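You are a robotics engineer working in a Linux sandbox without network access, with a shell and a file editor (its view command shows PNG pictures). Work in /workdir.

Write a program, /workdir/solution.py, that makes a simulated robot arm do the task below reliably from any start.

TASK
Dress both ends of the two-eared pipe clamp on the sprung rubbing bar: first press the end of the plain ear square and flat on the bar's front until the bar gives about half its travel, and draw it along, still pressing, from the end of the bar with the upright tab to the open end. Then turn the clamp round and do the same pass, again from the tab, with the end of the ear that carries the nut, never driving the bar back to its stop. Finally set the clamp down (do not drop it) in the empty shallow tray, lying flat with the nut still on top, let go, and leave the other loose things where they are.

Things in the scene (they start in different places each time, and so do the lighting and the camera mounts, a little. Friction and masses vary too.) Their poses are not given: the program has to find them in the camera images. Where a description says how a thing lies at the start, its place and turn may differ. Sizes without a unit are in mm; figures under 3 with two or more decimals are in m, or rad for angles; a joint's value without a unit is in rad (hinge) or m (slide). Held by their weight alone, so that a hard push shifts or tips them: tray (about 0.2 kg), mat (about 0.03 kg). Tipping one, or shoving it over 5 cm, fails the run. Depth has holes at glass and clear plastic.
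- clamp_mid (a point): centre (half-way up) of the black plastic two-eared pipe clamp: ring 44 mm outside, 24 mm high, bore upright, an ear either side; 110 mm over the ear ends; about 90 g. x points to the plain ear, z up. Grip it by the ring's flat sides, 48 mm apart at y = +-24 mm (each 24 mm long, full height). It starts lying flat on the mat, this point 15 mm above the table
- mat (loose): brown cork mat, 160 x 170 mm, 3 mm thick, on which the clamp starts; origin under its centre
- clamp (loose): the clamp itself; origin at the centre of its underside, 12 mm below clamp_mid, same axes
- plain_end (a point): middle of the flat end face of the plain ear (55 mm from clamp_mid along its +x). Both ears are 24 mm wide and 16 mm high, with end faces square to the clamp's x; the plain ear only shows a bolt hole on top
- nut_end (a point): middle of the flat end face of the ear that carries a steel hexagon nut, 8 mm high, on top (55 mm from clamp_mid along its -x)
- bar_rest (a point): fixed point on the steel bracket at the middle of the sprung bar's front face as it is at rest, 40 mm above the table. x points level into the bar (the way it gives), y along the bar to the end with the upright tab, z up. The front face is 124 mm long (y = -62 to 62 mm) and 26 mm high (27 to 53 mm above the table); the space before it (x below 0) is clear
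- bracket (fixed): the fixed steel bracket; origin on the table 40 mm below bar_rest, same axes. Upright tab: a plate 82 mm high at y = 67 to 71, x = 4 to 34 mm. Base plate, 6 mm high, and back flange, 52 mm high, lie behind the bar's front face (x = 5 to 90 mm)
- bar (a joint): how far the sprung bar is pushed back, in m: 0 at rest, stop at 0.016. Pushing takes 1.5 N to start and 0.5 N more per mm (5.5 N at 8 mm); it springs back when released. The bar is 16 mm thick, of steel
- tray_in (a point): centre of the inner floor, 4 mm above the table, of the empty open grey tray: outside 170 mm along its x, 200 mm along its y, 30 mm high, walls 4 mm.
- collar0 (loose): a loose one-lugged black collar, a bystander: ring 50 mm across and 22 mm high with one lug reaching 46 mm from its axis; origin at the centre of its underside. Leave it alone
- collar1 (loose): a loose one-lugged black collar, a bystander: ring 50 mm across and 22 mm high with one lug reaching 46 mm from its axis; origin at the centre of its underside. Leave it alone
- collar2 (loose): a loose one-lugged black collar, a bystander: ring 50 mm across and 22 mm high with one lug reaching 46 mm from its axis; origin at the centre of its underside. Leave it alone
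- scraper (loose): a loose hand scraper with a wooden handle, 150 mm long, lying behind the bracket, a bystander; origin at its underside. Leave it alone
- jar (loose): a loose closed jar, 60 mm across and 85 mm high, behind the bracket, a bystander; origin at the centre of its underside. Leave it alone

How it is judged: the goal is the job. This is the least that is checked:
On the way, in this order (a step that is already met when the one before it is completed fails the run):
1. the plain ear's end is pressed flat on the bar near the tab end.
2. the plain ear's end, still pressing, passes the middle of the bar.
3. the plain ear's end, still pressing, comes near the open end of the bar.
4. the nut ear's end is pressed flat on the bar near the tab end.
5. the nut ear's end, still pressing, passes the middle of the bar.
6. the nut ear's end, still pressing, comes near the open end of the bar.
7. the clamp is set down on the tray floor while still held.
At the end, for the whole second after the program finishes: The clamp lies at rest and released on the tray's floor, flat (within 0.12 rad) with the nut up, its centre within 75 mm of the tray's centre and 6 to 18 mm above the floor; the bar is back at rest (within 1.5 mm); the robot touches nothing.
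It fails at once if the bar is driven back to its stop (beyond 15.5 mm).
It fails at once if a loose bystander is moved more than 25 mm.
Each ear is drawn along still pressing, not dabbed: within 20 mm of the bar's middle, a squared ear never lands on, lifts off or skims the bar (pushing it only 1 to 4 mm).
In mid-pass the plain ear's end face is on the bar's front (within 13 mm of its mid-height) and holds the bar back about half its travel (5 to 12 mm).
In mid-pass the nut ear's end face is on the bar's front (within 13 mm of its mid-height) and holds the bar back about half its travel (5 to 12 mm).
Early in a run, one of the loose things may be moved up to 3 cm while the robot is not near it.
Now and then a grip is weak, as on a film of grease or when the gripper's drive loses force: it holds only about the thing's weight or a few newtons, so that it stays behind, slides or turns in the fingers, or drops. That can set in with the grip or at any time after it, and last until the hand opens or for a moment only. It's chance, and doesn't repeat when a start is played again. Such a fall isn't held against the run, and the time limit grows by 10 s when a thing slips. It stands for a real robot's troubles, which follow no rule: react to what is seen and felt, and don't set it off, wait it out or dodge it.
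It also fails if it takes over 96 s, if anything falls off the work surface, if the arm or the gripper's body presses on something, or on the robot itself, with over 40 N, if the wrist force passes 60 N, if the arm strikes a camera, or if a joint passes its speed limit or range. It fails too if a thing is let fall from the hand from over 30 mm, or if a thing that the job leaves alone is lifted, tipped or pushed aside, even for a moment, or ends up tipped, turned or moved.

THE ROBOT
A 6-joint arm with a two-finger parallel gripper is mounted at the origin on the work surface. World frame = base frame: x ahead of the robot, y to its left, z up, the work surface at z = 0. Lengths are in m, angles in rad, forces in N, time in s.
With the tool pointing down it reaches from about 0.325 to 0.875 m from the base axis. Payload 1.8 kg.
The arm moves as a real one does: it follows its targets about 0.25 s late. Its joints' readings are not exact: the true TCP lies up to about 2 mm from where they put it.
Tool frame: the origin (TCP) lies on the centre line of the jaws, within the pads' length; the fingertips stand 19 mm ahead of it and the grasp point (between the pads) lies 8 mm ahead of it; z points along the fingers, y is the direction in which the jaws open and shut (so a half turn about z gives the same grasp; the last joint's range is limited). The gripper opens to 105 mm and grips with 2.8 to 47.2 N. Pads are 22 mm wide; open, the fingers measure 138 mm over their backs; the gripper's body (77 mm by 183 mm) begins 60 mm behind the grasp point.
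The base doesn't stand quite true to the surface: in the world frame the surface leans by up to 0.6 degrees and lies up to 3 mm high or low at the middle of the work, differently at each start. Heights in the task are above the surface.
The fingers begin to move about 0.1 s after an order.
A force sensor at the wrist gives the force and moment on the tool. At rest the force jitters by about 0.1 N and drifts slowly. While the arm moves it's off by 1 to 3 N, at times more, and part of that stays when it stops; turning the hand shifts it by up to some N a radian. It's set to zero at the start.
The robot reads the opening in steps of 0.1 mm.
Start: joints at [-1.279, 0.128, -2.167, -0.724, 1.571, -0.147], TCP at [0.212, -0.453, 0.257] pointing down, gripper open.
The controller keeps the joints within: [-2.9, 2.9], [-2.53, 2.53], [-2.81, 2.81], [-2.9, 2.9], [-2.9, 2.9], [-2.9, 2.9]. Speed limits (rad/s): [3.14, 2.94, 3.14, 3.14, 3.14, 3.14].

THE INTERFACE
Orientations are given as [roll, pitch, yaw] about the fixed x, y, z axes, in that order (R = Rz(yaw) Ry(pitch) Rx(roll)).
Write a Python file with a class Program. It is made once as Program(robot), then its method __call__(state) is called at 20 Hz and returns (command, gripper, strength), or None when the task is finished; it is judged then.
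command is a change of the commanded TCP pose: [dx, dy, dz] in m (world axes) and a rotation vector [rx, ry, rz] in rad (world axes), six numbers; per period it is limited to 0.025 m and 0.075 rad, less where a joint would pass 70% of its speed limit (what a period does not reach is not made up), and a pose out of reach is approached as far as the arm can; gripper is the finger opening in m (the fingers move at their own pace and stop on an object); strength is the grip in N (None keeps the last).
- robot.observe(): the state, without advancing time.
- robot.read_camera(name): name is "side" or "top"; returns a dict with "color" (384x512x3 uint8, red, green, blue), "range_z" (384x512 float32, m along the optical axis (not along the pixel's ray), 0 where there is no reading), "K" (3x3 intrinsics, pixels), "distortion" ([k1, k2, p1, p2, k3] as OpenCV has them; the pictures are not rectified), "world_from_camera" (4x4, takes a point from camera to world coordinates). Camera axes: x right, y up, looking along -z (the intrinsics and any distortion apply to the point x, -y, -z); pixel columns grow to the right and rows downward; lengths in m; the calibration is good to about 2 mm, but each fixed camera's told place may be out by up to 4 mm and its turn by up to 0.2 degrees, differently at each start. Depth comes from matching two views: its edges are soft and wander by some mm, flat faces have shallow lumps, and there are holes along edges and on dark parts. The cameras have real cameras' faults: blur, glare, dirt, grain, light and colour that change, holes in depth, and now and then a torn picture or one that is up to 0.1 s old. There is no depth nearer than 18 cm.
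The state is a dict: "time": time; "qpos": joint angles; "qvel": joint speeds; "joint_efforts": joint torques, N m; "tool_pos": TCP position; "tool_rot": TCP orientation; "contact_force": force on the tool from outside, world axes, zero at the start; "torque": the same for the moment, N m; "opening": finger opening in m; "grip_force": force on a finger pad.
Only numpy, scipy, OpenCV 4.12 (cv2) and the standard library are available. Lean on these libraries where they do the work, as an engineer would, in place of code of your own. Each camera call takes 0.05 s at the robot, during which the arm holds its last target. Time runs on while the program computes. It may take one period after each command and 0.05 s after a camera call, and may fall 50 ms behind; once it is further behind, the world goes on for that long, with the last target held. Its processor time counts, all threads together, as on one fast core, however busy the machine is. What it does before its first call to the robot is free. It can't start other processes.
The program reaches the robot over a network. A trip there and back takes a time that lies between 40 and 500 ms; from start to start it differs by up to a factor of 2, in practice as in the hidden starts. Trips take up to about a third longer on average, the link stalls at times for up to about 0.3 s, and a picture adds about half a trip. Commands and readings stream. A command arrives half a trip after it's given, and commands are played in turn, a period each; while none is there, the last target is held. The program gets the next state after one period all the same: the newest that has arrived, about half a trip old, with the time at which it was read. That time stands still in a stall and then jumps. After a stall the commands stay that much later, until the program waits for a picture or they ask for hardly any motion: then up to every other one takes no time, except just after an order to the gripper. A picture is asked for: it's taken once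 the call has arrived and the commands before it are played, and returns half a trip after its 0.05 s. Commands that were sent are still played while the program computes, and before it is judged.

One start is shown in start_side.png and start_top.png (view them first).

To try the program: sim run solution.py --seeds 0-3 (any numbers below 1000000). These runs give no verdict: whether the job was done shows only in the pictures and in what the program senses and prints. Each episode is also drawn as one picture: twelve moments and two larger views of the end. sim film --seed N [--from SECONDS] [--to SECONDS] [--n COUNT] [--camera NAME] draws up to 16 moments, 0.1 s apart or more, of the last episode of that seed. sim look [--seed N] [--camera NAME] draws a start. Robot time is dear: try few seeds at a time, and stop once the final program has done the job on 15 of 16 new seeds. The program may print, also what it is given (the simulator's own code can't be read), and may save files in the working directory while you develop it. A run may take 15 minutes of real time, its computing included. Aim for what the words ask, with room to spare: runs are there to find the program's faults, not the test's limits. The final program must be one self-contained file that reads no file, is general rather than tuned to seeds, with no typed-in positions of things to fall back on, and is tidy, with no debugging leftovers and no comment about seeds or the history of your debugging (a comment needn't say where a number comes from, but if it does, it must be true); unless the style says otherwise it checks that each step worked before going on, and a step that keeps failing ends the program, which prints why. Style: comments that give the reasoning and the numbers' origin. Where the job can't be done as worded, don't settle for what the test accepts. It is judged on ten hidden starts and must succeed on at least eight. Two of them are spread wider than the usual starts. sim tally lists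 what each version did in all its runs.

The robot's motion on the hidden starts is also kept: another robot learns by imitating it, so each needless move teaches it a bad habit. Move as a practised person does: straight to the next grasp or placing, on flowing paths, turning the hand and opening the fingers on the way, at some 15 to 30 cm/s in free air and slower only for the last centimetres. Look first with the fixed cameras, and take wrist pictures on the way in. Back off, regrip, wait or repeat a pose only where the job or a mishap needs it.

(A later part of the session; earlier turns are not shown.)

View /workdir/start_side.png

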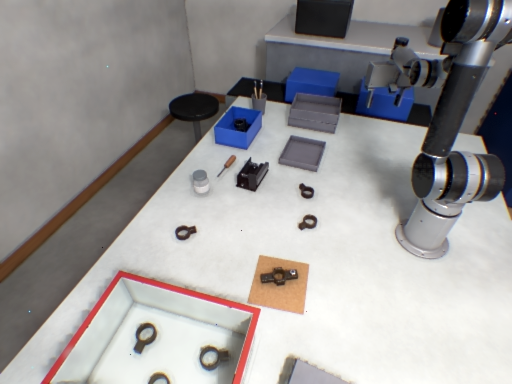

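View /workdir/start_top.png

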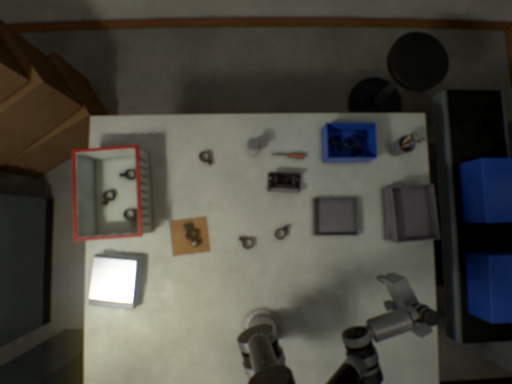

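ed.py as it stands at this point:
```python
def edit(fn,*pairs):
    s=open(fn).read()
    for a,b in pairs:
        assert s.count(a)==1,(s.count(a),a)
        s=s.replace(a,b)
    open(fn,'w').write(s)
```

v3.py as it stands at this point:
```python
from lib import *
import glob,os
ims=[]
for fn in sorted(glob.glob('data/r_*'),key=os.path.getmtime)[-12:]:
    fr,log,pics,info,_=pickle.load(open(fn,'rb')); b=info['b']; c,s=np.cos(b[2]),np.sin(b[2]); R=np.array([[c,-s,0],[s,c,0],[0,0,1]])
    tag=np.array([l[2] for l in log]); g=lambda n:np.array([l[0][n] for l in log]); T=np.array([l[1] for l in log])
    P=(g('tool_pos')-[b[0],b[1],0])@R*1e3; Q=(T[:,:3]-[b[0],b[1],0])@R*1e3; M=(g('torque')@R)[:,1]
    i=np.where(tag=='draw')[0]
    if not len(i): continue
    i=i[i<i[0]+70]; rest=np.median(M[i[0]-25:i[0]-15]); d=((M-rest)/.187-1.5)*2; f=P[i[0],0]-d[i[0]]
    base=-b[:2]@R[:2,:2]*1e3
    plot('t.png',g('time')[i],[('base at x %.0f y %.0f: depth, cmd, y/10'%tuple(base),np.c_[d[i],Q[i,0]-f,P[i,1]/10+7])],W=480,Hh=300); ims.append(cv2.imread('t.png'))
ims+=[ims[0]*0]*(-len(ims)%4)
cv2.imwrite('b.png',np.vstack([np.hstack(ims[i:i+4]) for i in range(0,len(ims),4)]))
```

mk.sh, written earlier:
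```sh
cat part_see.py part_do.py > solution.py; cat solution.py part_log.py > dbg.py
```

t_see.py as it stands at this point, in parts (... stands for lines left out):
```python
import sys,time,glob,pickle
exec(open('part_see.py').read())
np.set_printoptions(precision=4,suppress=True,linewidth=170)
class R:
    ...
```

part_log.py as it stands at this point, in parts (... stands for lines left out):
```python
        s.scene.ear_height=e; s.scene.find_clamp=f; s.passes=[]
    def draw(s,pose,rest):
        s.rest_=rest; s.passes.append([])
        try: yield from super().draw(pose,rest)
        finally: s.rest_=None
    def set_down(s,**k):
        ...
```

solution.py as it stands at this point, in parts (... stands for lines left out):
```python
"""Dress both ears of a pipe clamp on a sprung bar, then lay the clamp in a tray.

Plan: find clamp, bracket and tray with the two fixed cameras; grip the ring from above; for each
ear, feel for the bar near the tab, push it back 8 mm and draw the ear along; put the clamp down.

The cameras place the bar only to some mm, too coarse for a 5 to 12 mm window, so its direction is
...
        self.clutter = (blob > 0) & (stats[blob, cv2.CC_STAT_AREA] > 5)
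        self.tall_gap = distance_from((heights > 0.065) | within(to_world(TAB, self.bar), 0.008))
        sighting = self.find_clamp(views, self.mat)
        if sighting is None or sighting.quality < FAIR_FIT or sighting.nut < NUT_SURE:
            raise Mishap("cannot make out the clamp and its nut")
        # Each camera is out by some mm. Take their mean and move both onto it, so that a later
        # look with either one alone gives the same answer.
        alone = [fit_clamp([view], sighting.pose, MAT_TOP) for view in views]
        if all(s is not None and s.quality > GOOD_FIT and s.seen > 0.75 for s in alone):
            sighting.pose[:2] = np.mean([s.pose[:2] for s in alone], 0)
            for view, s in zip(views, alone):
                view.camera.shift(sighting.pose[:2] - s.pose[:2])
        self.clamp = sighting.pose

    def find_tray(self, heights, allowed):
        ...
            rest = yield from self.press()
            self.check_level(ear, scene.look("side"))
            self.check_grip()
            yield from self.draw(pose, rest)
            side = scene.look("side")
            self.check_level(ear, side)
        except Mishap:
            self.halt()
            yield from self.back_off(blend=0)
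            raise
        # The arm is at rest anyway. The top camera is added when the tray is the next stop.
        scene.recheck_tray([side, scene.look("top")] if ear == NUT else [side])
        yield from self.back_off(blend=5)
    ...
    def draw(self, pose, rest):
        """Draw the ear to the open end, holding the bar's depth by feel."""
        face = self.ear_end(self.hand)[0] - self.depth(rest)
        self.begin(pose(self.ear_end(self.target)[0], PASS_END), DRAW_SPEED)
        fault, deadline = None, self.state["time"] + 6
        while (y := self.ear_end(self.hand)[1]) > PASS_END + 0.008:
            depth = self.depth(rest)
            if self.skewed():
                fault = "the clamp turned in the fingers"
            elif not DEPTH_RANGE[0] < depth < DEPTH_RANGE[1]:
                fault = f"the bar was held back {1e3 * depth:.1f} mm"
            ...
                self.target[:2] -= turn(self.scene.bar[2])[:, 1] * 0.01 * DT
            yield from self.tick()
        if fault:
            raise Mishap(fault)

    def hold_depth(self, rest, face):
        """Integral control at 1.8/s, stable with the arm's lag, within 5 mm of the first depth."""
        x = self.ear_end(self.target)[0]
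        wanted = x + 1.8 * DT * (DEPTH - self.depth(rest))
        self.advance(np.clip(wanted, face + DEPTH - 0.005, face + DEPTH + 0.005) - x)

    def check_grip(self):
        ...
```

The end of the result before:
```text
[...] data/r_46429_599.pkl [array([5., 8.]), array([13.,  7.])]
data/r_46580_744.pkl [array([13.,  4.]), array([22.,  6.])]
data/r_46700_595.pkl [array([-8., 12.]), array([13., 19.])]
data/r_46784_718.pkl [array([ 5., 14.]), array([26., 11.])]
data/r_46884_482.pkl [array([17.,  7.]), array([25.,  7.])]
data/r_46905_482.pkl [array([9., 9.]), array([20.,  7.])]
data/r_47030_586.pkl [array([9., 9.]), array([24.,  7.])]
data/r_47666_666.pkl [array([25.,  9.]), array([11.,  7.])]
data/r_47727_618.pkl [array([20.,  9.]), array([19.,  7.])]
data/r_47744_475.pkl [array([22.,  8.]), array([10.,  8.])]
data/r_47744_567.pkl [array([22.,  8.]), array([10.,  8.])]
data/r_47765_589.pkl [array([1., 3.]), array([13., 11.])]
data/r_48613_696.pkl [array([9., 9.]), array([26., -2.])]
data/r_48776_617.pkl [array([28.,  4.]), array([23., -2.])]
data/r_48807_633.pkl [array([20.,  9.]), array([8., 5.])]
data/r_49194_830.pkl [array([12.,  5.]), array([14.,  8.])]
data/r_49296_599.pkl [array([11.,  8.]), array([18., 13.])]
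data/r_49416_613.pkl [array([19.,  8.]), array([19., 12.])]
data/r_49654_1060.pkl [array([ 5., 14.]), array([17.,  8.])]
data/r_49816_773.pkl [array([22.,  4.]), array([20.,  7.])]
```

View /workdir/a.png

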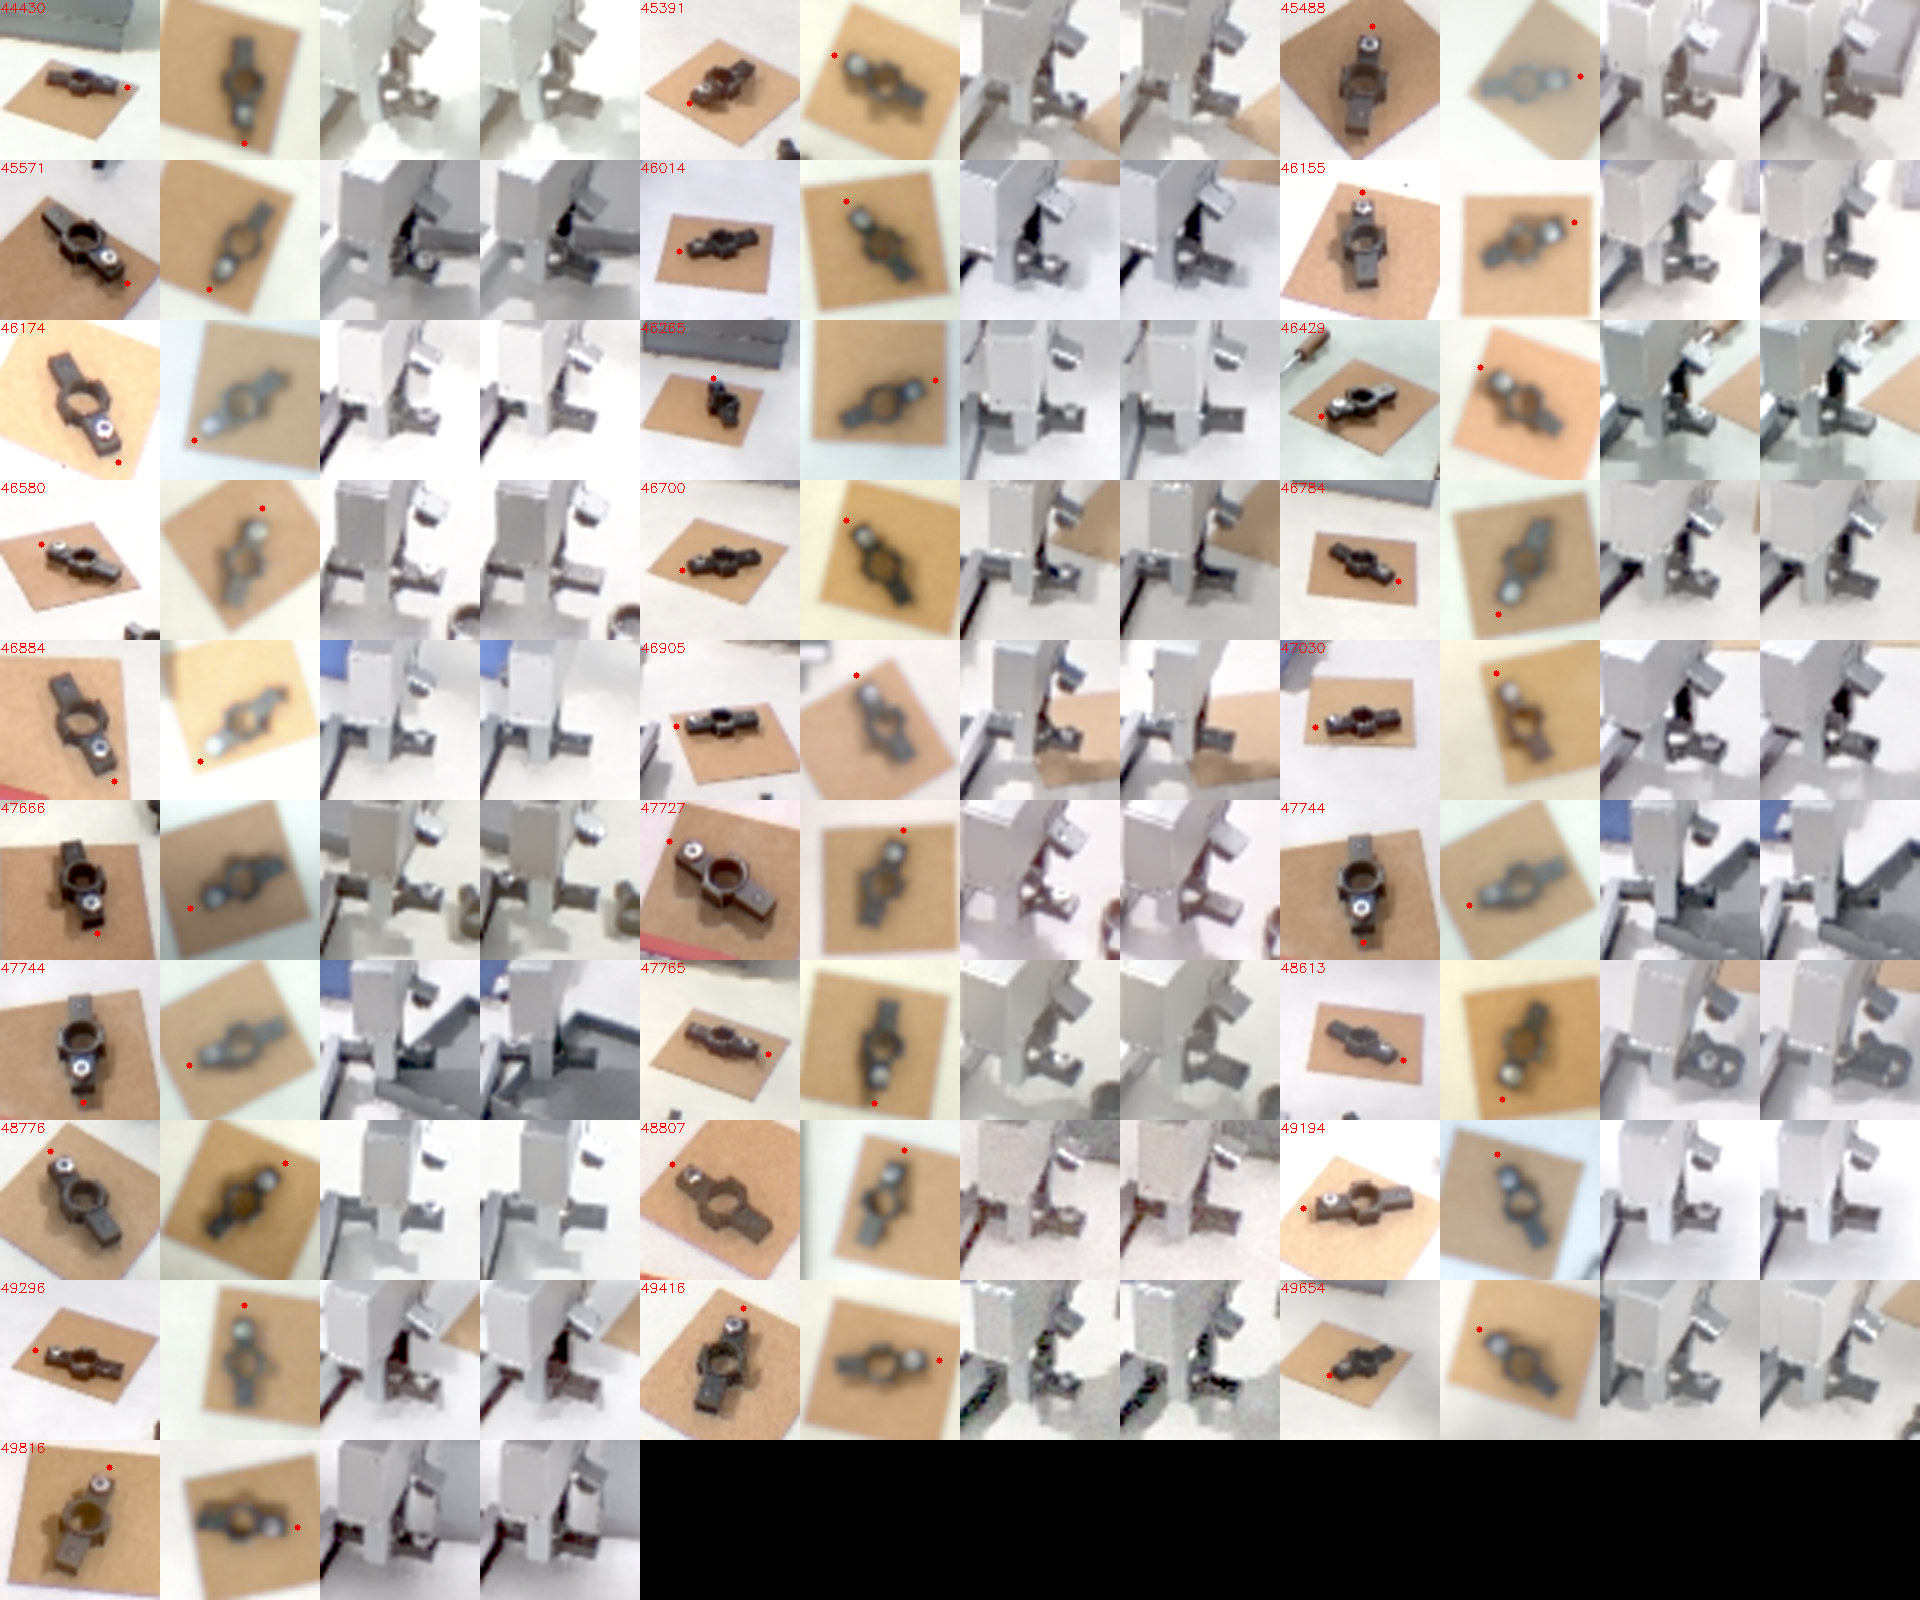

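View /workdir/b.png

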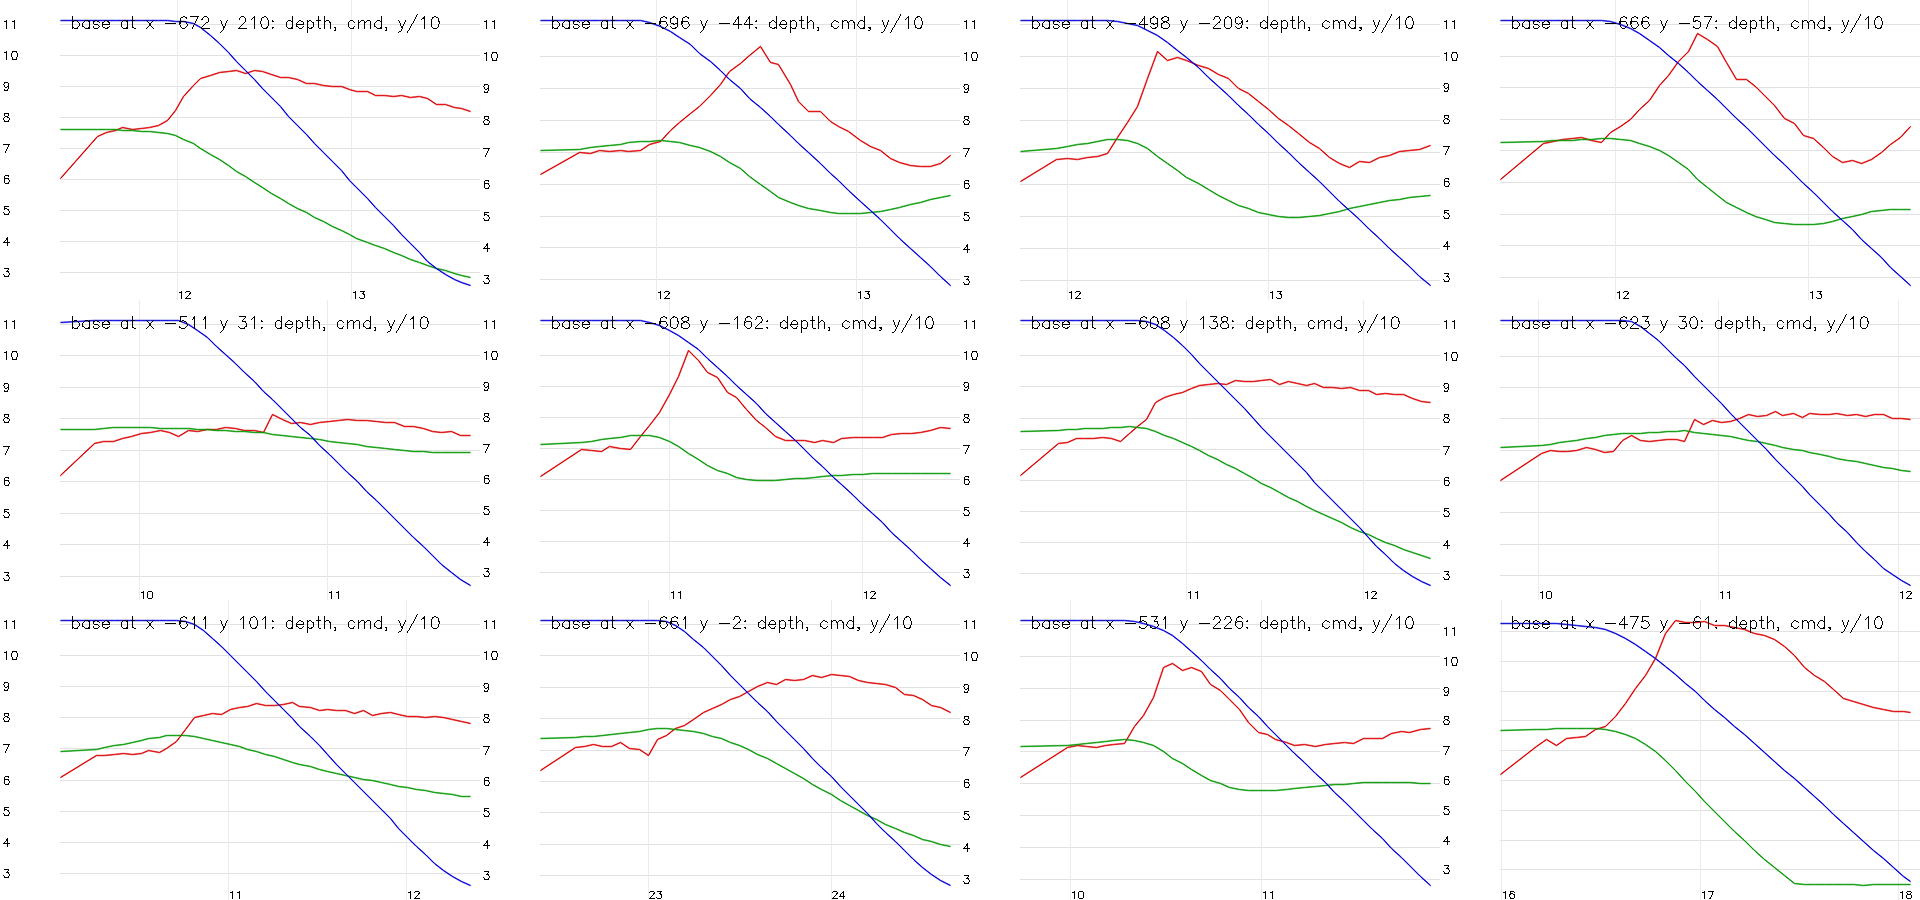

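```bash
cd /workdir; python3 - <<'E'
from ed import edit
edit('part_see.py',
('''        if sighting is None or sighting.quality < FAIR_FIT or sighting.nut < NUT_SURE:
            raise Mishap("cannot make out the clamp and its nut")
''','''        if sighting is None or sighting.quality < FAIR_FIT:
            raise Mishap("cannot find the clamp on the mat")
'''),
('''            sighting.pose[:2] = np.mean([s.pose[:2] for s in alone], 0)
            for view, s in zip(views, alone):
                view.camera.shift(sighting.pose[:2] - s.pose[:2])
''','''            middle = np.mean([s.pose[:2] for s in alone], 0)
            for view, s in zip(views, alone):
                view.camera.shift(middle - s.pose[:2])
            sighting = fit_clamp(views, np.r_[middle, sighting.pose[2]], MAT_TOP)
        if sighting.nut < NUT_SURE:
            raise Mishap("cannot tell which ear has the nut")
'''),
("push it back 8 mm and","push it half way back and"))
edit('part_do.py',
('''        self.begin(pose(self.ear_end(self.target)[0], PASS_END), DRAW_SPEED)
        fault, deadline = None, self.state["time"] + 6
''','''        # The joints that pushed forward stick as they reverse, so that the hand swings into the
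        # bar when the draw begins. Easing the target back takes up half of that in advance.
        self.advance(-0.0015)
        self.begin(pose(self.ear_end(self.target)[0], PASS_END), DRAW_SPEED)
        fault, depths, deadline = None, [], self.state["time"] + 6
'''),
('''            depth = self.depth(rest)
''','''            depth = self.depth(rest)
            depths.append(depth)
'''),
('''            raise Mishap(fault)
''','''            raise Mishap(fault)
        return min(depths), max(depths)
'''),
("            yield from self.draw(pose, rest)\n","            least, most = yield from self.draw(pose, rest)\n"),
('''        # The arm is at rest anyway.''','''        print(f"{'Plain' if ear == PLAIN else 'Nut'} ear drawn along, "
              f"with the bar {1e3 * least:.1f} to {1e3 * most:.1f} mm back.")
        # The arm is at rest anyway.'''),
("within 5 mm of the first depth","within 6 mm of the first depth"),
("face + DEPTH - 0.005, face + DEPTH + 0.005","face + DEPTH - 0.006, face + DEPTH + 0.006"),
)
edit('part_log.py',("try: yield from super().draw(pose,rest)","try: return (yield from super().draw(pose,rest))"))
E
sh mk.sh; sim run dbg.py --seeds 29-30; python3 v3.py; cat solution.py | sed -n '1,60p'; cat part_do.py
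```

View /workdir/b.png

```text
seed 29: ran (36.23 s, 0.39 s of it while the program computed)
  peaks (forces smoothed over 0.04 s; joint_speed as a share of its limit): {'wrist_N': 21.91, 'joint_speed': 0.63}
  printed:
    Plain ear drawn along, with the bar 6.4 to 10.3 mm back.
    20.0 s, nut ear: the clamp slipped from the fingers
    Nut ear drawn along, with the bar 6.4 to 10.3 mm back.
    Done: both ears dressed and the clamp laid in the tray.
    see(0.419,-0.271,5.84) n40 q0.67 s1.0; see(0.419,-0.269,5.84) n15 q0.71 s1.0; ear -2.0; ear -4.0; down 0.2 True; see(0.550,-0.143,4.60) n15 q0.68 s1.0; see(0.553,-0.144,4.61) n15 q0.70 s1.0; see(0.553,-0.144,4.60) n13 q0.74 s1.0; ear -2.3; ear -2.4; down -1.3 True
    pass y 43..-42 z 49..51 depth 6.4..10.3 face -2.0>-2.2 yawerr 0.003
    pass y 43..-42 z 43..46 depth 6.4..10.3 face 0.9>0.6 yawerr 0.003
    /workdir/data/r_48613_644.pkl bar [ 0.479  0.017 -0.091] tray [0.372 0.272 0.087] q6max 1.86
seed 30: ran (35.5 s, 0.29 s of it while the program computed)
  peaks (forces smoothed over 0.04 s; joint_speed as a share of its limit): {'wrist_N': 16.94, 'joint_speed': 0.47}
  printed:
    Plain ear drawn along, with the bar 6.1 to 8.6 mm back.
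    Nut ear drawn along, with the bar 6.1 to 8.6 mm back.
    Done: both ears dressed and the clamp laid in the tray.
    see(0.485,0.319,2.40) n67 q0.59 s1.0; see(0.484,0.319,2.39) n34 q0.64 s1.0; ear 1.3; ear 0.9; down -1.5 True; see(0.485,-0.132,4.78) n26 q0.77 s1.0; ear -3.5; ear -3.3; down -0.8 True
    pass y 41..-44 z 43..43 depth 6.1..8.6 face -0.8>-2.2 yawerr 0.009
    pass y 41..-44 z 42..44 depth 6.1..8.6 face 1.4>-0.5 yawerr 0.009
    /workdir/data/r_45781_630.pkl bar [ 0.559 -0.064  0.057] tray [ 0.528 -0.332  0.087] q6max 2.03
seed 29 drawn, picture: /workdir/pics/film_42_29.png
seed 30 drawn, picture: /workdir/pics/film_42_30.png
2 run
"""Dress both ears of a pipe clamp on a sprung bar, then lay the clamp in a tray.

Plan: find clamp, bracket and tray with the two fixed cameras; grip the ring from above; for each
ear, feel for the bar near the tab, push it half way back and draw the ear along; put the clamp down.

The cameras place the bar only to some mm, too coarse for a 5 to 12 mm window, so its direction is
taken from the pictures and its depth from the wrist force. The ears lie along the tool's x and the
bar roughly faces the robot, so a half turn would mostly need the last joint at pi, past its limit
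of 2.9: the clamp is then stood on the table and taken again from the other side.

Units are m, rad, N and s. A flat pose is (x, y, yaw); a hand pose is (x, y, z, yaw), pointing down.
"""
from collections import deque, namedtuple

import cv2
import numpy as np
from scipy.optimize import least_squares
from scipy.special import expit

cv2.setNumThreads(1)

# ---------------------------------------------------------------- shapes
# Sizes are the task's, except those marked "seen", which were read off the camera pictures.
EAR_REACH, EAR_HALF_WIDTH = 0.055, 0.012
CLAMP_HEIGHT, CLAMP_WIDTH = 0.024, 0.048
RING_RADIUS = 0.022
BORE_RADIUS = 0.016                      # seen
NUT_X, NUT_RADIUS, NUT_TOP = 0.039, 0.009, 0.028     # place and radius seen
MAT_TOP, TRAY_FLOOR, BAR_HEIGHT = 0.003, 0.004, 0.040
TRAY_WALL = (0.083, 0.098)               # half sizes, to the middle of the wall
BRACKET_BOXES = 1e-3 * np.array([        # x, y and z ranges in the bracket's frame
    [0, 16, -62, 62, 27, 53],            # bar
    [16, 30, -56, 56, 27, 47],           # block behind the bar (seen)
    [30, 82, 34, 46, 30, 44],            # springs (seen)
    [30, 82, -46, -34, 30, 44],
    [82, 88, -70, 70, 0, 50],            # back flange (seen)
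    [4, 34, 67, 71, 0, 82]])             # tab
TAB = (0.019, 0.069)                     # its middle
# The clamp fits at 0.6 to 0.9 (about 0.5 on the dark tray), other things mostly at 0.2 to 0.45. A
# fair fit is enough where nothing else can be: on the mat, or just where the clamp is expected.
GOOD_FIT, FAIR_FIT = 0.5, 0.35
NUT_SURE = 4                             # sigmas; a clear view of the nut gives 10 or more
MIN_RADIUS = 0.33                        # the arm's inner reach, 0.325, and a little
SWEEP = 0.057                            # radius swept by the clamp, or by the open fingers
AMPLE_ROOM = SWEEP + 0.033               # still enough if a loose thing has been moved by 30 mm
BODY_RADIUS = 0.11                       # the gripper's body sweeps 99 mm

# Plan-view maps cover the arm's reach in front of it, with cells of about one top-camera pixel.
CELL = 0.004
MAP_X, MAP_Y = np.arange(0.16, 0.92, CELL), np.arange(-0.62, 0.62, CELL)
MAP_XY = np.stack(np.meshgrid(MAP_X, MAP_Y, indexing="ij"), -1)


class Mishap(Exception):
    """A step did not work; the message says how."""


def wrap(angle, period=2 * np.pi):
    return (angle + period / 2) % period - period / 2



# ---------------------------------------------------------------- moving
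DT = 0.05
FREE_SPEED, LIFT_SPEED, DRAW_SPEED, FEEL_SPEED = 0.25, 0.15, 0.06, 0.02
TURN_SPEED = 1.35            # with the base's own turn, under 70% of the last joint's 3.14 rad/s
RAMP = np.hanning(10)[1:-1]  # speeds rise and fall smoothly over 0.4 s
WRIST_RANGE = 2.84           # the last joint's 2.9 less a margin

FINGERTIP = 0.019            # ahead of the TCP
TIP_CLEARANCE = 0.006        # over the floor when gripping: the pads still cover 18 of the 24 mm
HOVER = 0.088 + FINGERTIP    # fingertips above tab and jar; the side camera sees under the hand
TURN_HOVER = 0.050 + FINGERTIP   # fingertips above nut, collars and tray
CARRY = 0.048                # clamp's underside: over the 30 mm tray wall, yet a short fall
OPEN, OPEN_NARROW = 0.072, 0.060
SHUT = 0.040                 # only a little under the clamp, so empty fingers reopen quickly
GRIP = 32.0                  # firm, as the bar's friction acts on a 55 mm lever

PLAIN, NUT = 1, -1           # each ear by its direction along the clamp's x
BAR_PRELOAD, BAR_RATE = 1.5, 500.0
# Joint friction makes the hand stray up to 3 mm into the bar but hardly out of it, so aim a
# little under half travel.
DEPTH, DEPTH_RANGE = 0.0075, (0.005, 0.012)
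# The 24 mm wide ear starts wholly on the bar, 13 mm from the tab, and stops at the open end.
PASS_START, PASS_END = 0.042, -0.052
STAND_OFF = 0.020            # more than the errors of the seen bar and of the grip together
# The wrist's moment is far steadier in motion than its force. This is moment per push on the
# ear, measured on the bar.
PUSH_LEVER = 0.187
BUMP = 35.0                  # setting down gives up to 25 N; the wrist's limit is 60
TRIES = 4


def ease(duration):
    """Share of a move done at each period, from 0 to 1."""
    speed = np.convolve(np.ones(max(int(np.ceil(duration / DT)), 1)), RAMP)
    return np.r_[0, np.cumsum(speed)] / speed.sum()


def route(start, goal, share, bar):
    """Hand poses from start to goal: straight, or bowed just enough to miss base and bracket."""
    def slack(poses):
        xy = poses[:, :2]
        return np.c_[np.linalg.norm(xy, axis=1) - (MIN_RADIUS + 0.015),
                     bracket_distance(to_local(xy, bar)) - (EAR_REACH + 0.025)]

    line = start + share[:, None] * (goal - start)
    sideways = np.outer(4 * share * (1 - share), (start[1] - goal[1], goal[0] - start[0], 0, 0))
    # An end that is itself closer than wanted sets how close the way may come.
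    least = np.minimum(slack(line[[0, -1]]).min(0), 0) - 0.001
    best, best_margin = line, -np.inf
    for bow in sorted(np.linspace(-0.6, 0.6, 61), key=abs):
        margin = (slack(line + bow * sideways) - least).min()
        if margin > best_margin:
            best, best_margin = line + bow * sideways, margin
        if margin >= 0:
            break
    return best


class Program:
    """The job is a generator that yields once a period; it moves `target`, the wanted hand pose."""

    def __init__(self, robot):
        self.robot, self.scene = robot, Scene(robot)
        self.job = self.run()
        self.state = self.hand = self.target = self.sent = None
        self.steps = np.zeros((0, 4))    # the steps of `target` still to come
        self.opening = self.wide = OPEN  # the order to the fingers; the one that counts as open
        self.width = None                # finger opening on the clamp, while it is carried
        self.faltered = False            # the pad force has dipped since this grip was taken
        self.facing = PLAIN              # the ear that lies along the tool's +x
        self.hang = 0.0                  # from the TCP down to the clamp's underside

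    def __call__(self, state):
        self.state = state
        if self.target is None:
            self.target = np.r_[state["tool_pos"], state["tool_rot"][2]]
            self.sent = self.target.copy()
            # The wrist sits beside the plane of the arm; the start pose shows by how much.
            x, y = self.target[:2]
            self.wrist_offset = np.hypot(x, y) * np.sin(np.arctan2(y, x) - state["qpos"][0])
        self.hand = np.r_[state["tool_pos"], self.sent[3] + wrap(state["tool_rot"][2] - self.sent[3])]
        try:
            next(self.job)
        except StopIteration:
            return None
        # Staying inside the controller's limits keeps `sent` equal to its commanded pose.
        wanted, heading = self.target.copy(), self.heading(self.target)
        wanted[3] = np.clip(wanted[3], heading - WRIST_RANGE - 0.02, heading + WRIST_RANGE + 0.02)
        step = wanted - self.sent
        step[:3] *= min(1, 0.018 / (np.linalg.norm(step[:3]) + 1e-9))
        step[3] = np.clip(step[3], -0.072, 0.072)
        self.sent += step
        return np.r_[step[:3], 0, 0, step[3]], self.opening, GRIP

    # ------------------------------------------------------------ the job
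    def run(self):
        try:
            yield from self.persist("survey", self.survey)
            yield from self.persist("plain ear", lambda: self.dress(PLAIN), self.recover)
            yield from self.persist("nut ear", lambda: self.dress(NUT), self.recover)
            yield from self.persist("tray", self.put_away, self.recover)
            print("Done: both ears dressed and the clamp laid in the tray.")
        except Mishap as mishap:
            print(f"Stopped: {mishap}.")

    def persist(self, name, step, remedy=None):
        for attempt in range(TRIES):
            try:
                if attempt and remedy:
                    yield from remedy()
                yield from step()
                return
            except Mishap as mishap:
                reason = mishap
                self.halt()
                print(f"{self.state['time']:.1f} s, {name}: {reason}")
        raise Mishap(f"{name} failed {TRIES} times, last because {reason}")

    def survey(self):
        self.scene.survey()
        yield

    def dress(self, ear):
        if self.width is None:
            yield from self.pick(ear, HOVER)
        if self.pass_yaw(ear, self.facing) is None:
            # Half of the half turn is made before the new grip and half after it. Turning this
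            # way leaves the housing on the hand's side facing away from the side camera.
            spot = self.scene.clear_spot(to_world((-0.08, 0), self.scene.bar))
            yield from self.carry(spot, None, self.scene.bar[2] - np.pi / 2)
            yield from self.set_down()
            yield from self.pick(ear, TURN_HOVER)
        yield from self.rub(ear)

    def put_away(self):
        if self.width is None:
            yield from self.pick(None, HOVER)
        spot = self.scene.tray_spot()
        yield from self.carry(spot, CARRY, self.nearest_yaw(spot))
        flat = yield from self.set_down()
        yield from self.rise(TURN_HOVER, blend=0)
        yield from self.settle(0.01)
        if not flat:
            raise Mishap("the clamp hung crooked when it was set down")

    def recover(self):
        """Get back to an open hand and a clamp that lies flat at a known place."""
        carried, self.width = self.width is not None, None
        yield from self.wait(0.2)        # the fingers close on whatever is left between them
        if carried and self.state["opening"] > SHUT + 0.002:
            spot = self.scene.clear_spot(self.target)
            yield from self.carry(spot, None, self.nearest_yaw(spot))
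            yield from self.set_down(crooked=True)
        yield from self.release()
        yield from self.rise(HOVER, blend=0)
        # Look from here first; if the arm hides the clamp, swing it away from the side camera.
        bearing = np.arctan2(self.target[1], self.target[0])
        for swing in (0, 0.45, 0.9):
            if swing:
                aside = max(bearing - swing, -1.3)
                xy = 0.45 * np.array([np.cos(aside), np.sin(aside)])
                yield from self.move((*xy, 0.2, self.nearest_yaw(xy)), FREE_SPEED)
            yield from self.settle(0.015)
            views = [self.scene.look(name, 3 if swing else 1) for name in self.scene.NAMES]
            least_fit = GOOD_FIT if swing < 0.9 else FAIR_FIT     # the last look takes what there is
            if self.scene.refind_clamp(views, 0.15 + 0.2 * swing, least_fit):
                return
        raise Mishap("the clamp is not to be seen lying flat with its nut up")

    # ------------------------------------------------------------ taking and leaving the clamp
    def pick(self, ear, hover):
        """Grip the ring's flats, the way round that lets `ear` be brought to the bar."""
        scene = self.scene
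        crowded = value_at(distance_from(scene.obstacles()), scene.clamp) < SWEEP
        self.opening = self.wide = OPEN_NARROW if crowded else OPEN
        yield from self.rise(hover, blend=8)
        yield from self.move(self.grip_pose(ear, hover), FREE_SPEED)
        scene.recheck_clamp()
        above = self.grip_pose(ear, hover)
        if not np.allclose(above, self.target, atol=1e-4):
            yield from self.move(above, LIFT_SPEED, blend=6)

        floor = scene.floor(scene.clamp)
        # The gripper's body comes down to about the top of tab and jar: beside them, grip higher.
        higher = 0.006 * (value_at(scene.tall_gap, scene.clamp) < BODY_RADIUS - 0.01)
        goal = self.grip_pose(ear, floor + TIP_CLEARANCE + higher + FINGERTIP)
        # Quick down to the nut's height, then slow enough to stop if a finger meets something.
        yield from self.move(goal + (0, 0, 0.025, 0), LIFT_SPEED, blend=9)
        self.begin(goal, 0.06)
        rest, deadline = self.state["contact_force"][2], self.state["time"] + 3
        while self.hand[2] > goal[2] + 0.004 and self.state["time"] < deadline:
            if self.state["contact_force"][2] - rest > 8:
                self.target[2] = self.hand[2] + 0.02
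                raise Mishap("a finger landed on something")
            yield from self.tick()

        self.opening = SHUT
        deadline = self.state["time"] + 1.2
        # Square on the flats the opening is 48 mm; 1 mm more would be a skew of 0.05 rad.
< truncated lines 286-314 >
...arry(self, xy, underside, yaw):
        """Take the clamp to xy, its underside this high (None: any), clear of what is on the way."""
        start = self.planned()
        hop = np.linalg.norm(xy - start[:2]) < 0.1 and least_along(self.scene.room(), start, xy) > AMPLE_ROOM
        cruise = self.hang + (0.025 if hop else CARRY)   # a hop over bare table can stay low
        yield from self.rise(cruise, blend=7)
        height = cruise if underside is None else max(cruise, self.hang + underside)
        yield from self.move((*xy, self.scene.table(xy) + height, yaw), FREE_SPEED, blend=5)

    def set_down(self, crooked=False):
        """Lower the clamp until the wrist feels the floor, and let go. Tells whether it lay flat."""
        place = self.planned()
        floor_z = self.scene.table(place) + self.scene.floor(place) + self.hang
        forces, speed, deadline = [], 0.0, self.state["time"] + 8
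        while True:
            forces.append(self.state["contact_force"][2])
            gap = self.hand[2] - floor_z
            # Motion puts up to 3 N on the sensor; high up, where it is faster, ask for more.
            if len(forces) > 6 and min(forces[-2:]) - np.median(forces[:6]) > (3 if gap < 0.006 else 5):
                break
            # A weak grip passes on no force: the fingers just slide down the standing clamp.
            # Stop before their tips reach the floor, where they would jam on opening.
            if self.faltered and gap < -0.002:
                break
            if self.state["time"] > deadline:
                raise Mishap("felt no floor under the clamp")
            # The arm yields 1 mm to some 5 N and follows 0.3 s late. So slow down towards the
            # floor, creep beyond where it should be, and never let the target run far ahead,
            # least of all when the clamp may hang lower than it did.
            left = self.target[2] - floor_z
            speed = min(speed + 0.025, np.clip(2.5 * left, 0.02, 0.1) if left > 0 else 0.009)
            lead = 0.006 + (0.15 if crooked or self.faltered else 0.45) * max(gap, 0)
            lowest = max(self.hand[2] - lead, floor_z - 0.012)
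            self.target[2] = max(self.target[2] - speed * DT, min(lowest, self.target[2]))
            yield from self.tick()
        flat = gap < 0.007               # the floor's height is known to about 2 mm
        if not (flat or crooked or self.faltered):
            self.target[2] = self.hand[2] + 0.005
            raise Mishap(f"something is under the clamp, {1e3 * gap:.0f} mm above the floor")
        # Rest on the floor without leaning on it. If the fingertips may be near it too, allow
        # the arm its whole lag to come back up.
        self.target[2] = max(self.hand[2] - 0.001, floor_z - 0.002)
        yield from self.wait(0.45 if gap < -0.002 else 0.15)
        yield from self.release()
        return flat

    def release(self):
        self.width, self.opening = None, self.wide
        deadline = self.state["time"] + 2
        while self.state["opening"] < CLAMP_WIDTH + 0.006:
            if self.state["time"] > deadline:
                raise Mishap("the fingers do not open")
            yield from self.tick()

    def firm(self):
        """A sound grip reads the ordered force to within a newton, even while pressing."""
        return self.state["grip_force"] > GRIP - 1.5

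    def skewed(self):
        """The clamp cannot turn between the flats without prying the fingers open."""
        return self.state["opening"] > self.width + 0.0012

    def note_clamp(self):
        self.scene.clamp = self.hand[[0, 1, 3]] + (0, 0, np.pi * (self.facing == NUT))

    # ------------------------------------------------------------ the pass along the bar
    def rub(self, ear):
        scene, yaw = self.scene, self.pass_yaw(ear, self.facing)
        if yaw is None:
            raise Mishap("the wrist cannot square this ear to the bar")
        # In contact the arm sags by up to 5 mm, so aim a little above the bar's mid-height. If the
        # tray reaches under the pass, ride higher still (13 mm are allowed) to clear its wall.
        ends = [to_world((-EAR_REACH - 0.01, y), scene.bar) for y in (PASS_START, PASS_END)]
        above = 0.008 if least_along(scene.tray_gap(), *ends) < AMPLE_ROOM else 0.003
        underside = BAR_HEIGHT + above - CLAMP_HEIGHT / 2

        def pose(x, y):      # of the hand, with the ear's end at (x, y) in the bar's frame
            xy = to_world((x - EAR_REACH, y), scene.bar)
            return np.array([*xy, scene.table(xy) + underside + self.hang, yaw])

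        yield from self.carry(pose(-STAND_OFF - 0.010, PASS_START)[:2], underside, yaw)
        self.check_grip()
        yield from self.move(pose(-STAND_OFF, PASS_START), 0.08, blend=5)
        try:
            rest = yield from self.press()
            self.check_level(ear, scene.look("side"))
            self.check_grip()
            least, most = yield from self.draw(pose, rest)
            side = scene.look("side")
            self.check_level(ear, side)
        except Mishap:
            self.halt()
            yield from self.back_off(blend=0)
            raise
        print(f"{'Plain' if ear == PLAIN else 'Nut'} ear drawn along, "
              f"with the bar {1e3 * least:.1f} to {1e3 * most:.1f} mm back.")
        # The arm is at rest anyway. The top camera is added when the tray is the next stop.
        scene.recheck_tray([side, scene.look("top")] if ear == NUT else [side])
        yield from self.back_off(blend=5)

    def press(self):
        """Feel for the bar and push it back. Returns the sensor's reading without contact."""
        pushes = deque(maxlen=10)
        deadline = self.state["time"] + 6
        while True:
            self.check_grip()
            pushes.append(self.push())
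            x = self.ear_end(self.hand)[0]
            rest = np.median(pushes)
            # The preload makes the touch a step of 1.5 N; ask for 1 N, twice running.
            if len(pushes) > 5 and x > -STAND_OFF and min(pushes[-1], pushes[-2]) - rest > 1:
                break
            if x > 0.014 or self.state["time"] > deadline:
                raise Mishap("the ear did not meet the bar")
            # Never more than 7 mm ahead of the hand: however late the readings are, the target
            # is then still short of the full depth when the touch is felt.
            self.advance(np.clip(x + 0.007 - self.ear_end(self.target)[0], 0, FEEL_SPEED * DT))
            yield from self.tick()

        face = x - self.depth(rest)
        while (left := face + DEPTH - self.ear_end(self.planned())[0]) > 1e-5:
            self.advance(min(left, FEEL_SPEED * DT))
            yield from self.tick()
        since = self.state["time"]
        while True:
            # If the hand goes on and the bar does not, the clamp is sliding in the fingers.
            if self.ear_end(self.hand)[0] - self.depth(rest) > face + 0.0025:
                raise Mishap("the clamp slid back in the fingers")
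            if self.depth(rest) > DEPTH - 0.0015:
                return rest
            if self.state["time"] > since + 2.5:
                raise Mishap("the bar does not give")
            if self.state["time"] > since + 0.5:     # by now it is not the arm's lag
                self.hold_depth(rest, face)
            yield from self.tick()

    def draw(self, pose, rest):
        """Draw the ear to the open end, holding the bar's depth by feel."""
        face = self.ear_end(self.hand)[0] - self.depth(rest)
        # The joints that pushed forward stick as they reverse, so that the hand swings into the
        # bar when the draw begins. Easing the target back takes up half of that in advance.
        self.advance(-0.0015)
        self.begin(pose(self.ear_end(self.target)[0], PASS_END), DRAW_SPEED)
        fault, depths, deadline = None, [], self.state["time"] + 6
        while (y := self.ear_end(self.hand)[1]) > PASS_END + 0.008:
            depth = self.depth(rest)
            depths.append(depth)
            if self.skewed():
                fault = "the clamp turned in the fingers"
            elif not DEPTH_RANGE[0] < depth < DEPTH_RANGE[1]:
                fault = f"the bar was held back {1e3 * depth:.1f} mm"
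            # A spoilt pass is broken off only while the ear can stop short of the bar's middle
            # 40 mm, where it must not lift off; later it is run out to the end.
            if fault and self.ear_end(self.target)[1] > 0.024:
                break
            if self.state["time"] > deadline:
                raise Mishap("the ear stuck on the bar")
            self.hold_depth(rest, face)
            # Joint friction leaves the hand up to 6 mm low or short in contact: make that up.
            level = pose(0, y)[2]
            self.target[2] = np.clip(self.target[2] + 1.8 * DT * (level - self.hand[2]),
                                     level - 0.005, level + 0.005)
            if not len(self.steps) and self.ear_end(self.target)[1] > PASS_END - 0.008:
                self.target[:2] -= turn(self.scene.bar[2])[:, 1] * 0.01 * DT
            yield from self.tick()
        if fault:
            raise Mishap(fault)
        return min(depths), max(depths)

    def hold_depth(self, rest, face):
        """Integral control at 1.8/s, stable with the arm's lag, within 6 mm of the first depth."""
        x = self.ear_end(self.target)[0]
        wanted = x + 1.8 * DT * (DEPTH - self.depth(rest))
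        self.advance(np.clip(wanted, face + DEPTH - 0.006, face + DEPTH + 0.006) - x)

    def check_grip(self):
        """After even a moment's weak grip the clamp cannot be trusted to sit square."""
        if self.skewed() or self.faltered:
            raise Mishap("the grip gave way")

    def check_level(self, ear, side):
        """Tilting and sinking cannot be felt, but show in the ear that points away from the bar."""
        # Over the underside, the nut ear measures 20.5 mm and the plain one 18, each to 1.5 mm.
        usual = 0.0205 if ear == PLAIN else 0.018
        for attempt in range(2):         # one picture may be at fault
            side = self.scene.look("side") if attempt else side
            hand = self.robot.observe()["tool_pos"]
            height = self.scene.ear_height(side, np.r_[hand[:2], self.scene.bar[2] + np.pi])
            if height is None:
                return
            error = height - (hand[2] - self.scene.table(hand) - self.hang + usual)
            if abs(error) < 0.0055:
                return
        raise Mishap(f"the clamp has tilted or sunk in the fingers ({1e3 * error:.0f} mm at the ear)")

    def back_off(self, blend):
        goal = self.planned()
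        goal[:2] = to_world((-STAND_OFF - 0.005 - EAR_REACH, self.ear_end(goal)[1]), self.scene.bar)
        goal[2] += 0.004     # the hand dips by about that as it reverses
        yield from self.move(goal, 0.1, blend)

    def advance(self, distance):
        self.target[:2] += distance * turn(self.scene.bar[2])[:, 0]

    def ear_end(self, pose):
        """Where the working ear's end is in the bar's frame, with the hand at `pose`."""
        return to_local(pose[:2], self.scene.bar) + (EAR_REACH, 0)

    def push(self):
        return self.state["torque"][:2] @ turn(self.scene.bar[2])[:, 1] / PUSH_LEVER

    def depth(self, rest):
        return max(self.push() - rest - BAR_PRELOAD, 0) / BAR_RATE

    # ------------------------------------------------------------ the wrist's range
    def heading(self, xy):
        """The hand's yaw at xy with the last joint at zero."""
        return np.arctan2(xy[1], xy[0]) - np.arcsin(self.wrist_offset / np.hypot(xy[0], xy[1]))

    def reachable_yaw(self, xy, direction):
        wrist = wrap(direction - self.heading(xy))
        return self.heading(xy) + wrist if abs(wrist) < WRIST_RANGE else None

    def nearest_yaw(self, xy):
        return np.clip(self.planned()[3], self.heading(xy) - WRIST_RANGE, self.heading(xy) + WRIST_RANGE)

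    def pass_yaw(self, ear, facing):
        """The yaw that squares `ear` to the bar, if the wrist can hold it for the whole pass."""
        bar = self.scene.bar
        first, last = (self.reachable_yaw(to_world((-EAR_REACH, y), bar), bar[2] + np.pi * (ear != facing))
                       for y in (PASS_START, PASS_END - 0.008))
        return first if first is not None and last is not None and abs(first - last) < 1 else None

    # ------------------------------------------------------------ motion
    def planned(self):
        """Where the moves under way will end."""
        return self.target + self.steps.sum(0)

    def begin(self, goal, speed):
        """Start a move. It adds to the tail of the one before, which rounds the corner."""
        start, goal = self.planned(), np.array(goal, float)
        duration = max(np.linalg.norm(goal[:3] - start[:3]) / speed, abs(goal[3] - start[3]) / TURN_SPEED)
        new = np.diff(route(start, goal, ease(duration), self.scene.bar), axis=0)
        short, long = sorted((new, self.steps), key=len)
        long[:len(short)] += short
        self.steps = long

    def move(self, goal, speed, blend=0):
        """Make a move, leaving its last `blend` periods to overlap with what comes next."""
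        self.begin(goal, speed)
        while len(self.steps) > blend:
            yield from self.tick()

    def halt(self):
        self.steps = np.zeros((0, 4))

    def rise(self, height, blend):
        goal = self.planned()
        lift = self.scene.table(goal) + height - goal[2]
        if lift > 0.003:
            yield from self.move(goal + (0, 0, lift, 0), LIFT_SPEED, blend)

    def settle(self, tolerance):
        deadline = self.state["time"] + 1.5
        while np.linalg.norm(self.hand[:3] - self.target[:3]) > tolerance and self.state["time"] < deadline:
            yield from self.tick()

    def wait(self, seconds):
        for _ in range(round(seconds / DT)):
            yield from self.tick()

    def tick(self):
        """One period, with the checks that hold all the time."""
        if len(self.steps):
            self.target += self.steps[0]
            self.steps = self.steps[1:]
        yield
        force = self.state["contact_force"]
        if np.linalg.norm(force) > BUMP and force @ (self.target - self.hand)[:3] < 0:
            self.target[:3] = self.hand[:3] + 0.003 * force / np.linalg.norm(force)
            raise Mishap("the hand ran into something")
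        if self.width is not None:
            self.note_clamp()
            self.faltered |= not self.firm()
            if self.state["opening"] < self.width - 0.002:
                if self.state["grip_force"] < 1:
                    # It is gone. Open and stop going down, or the fingertips would land on it.
                    self.width, self.opening = None, OPEN
                    self.target[2] = max(self.target[2], self.hand[2])
                raise Mishap("the clamp slipped from the fingers")
```

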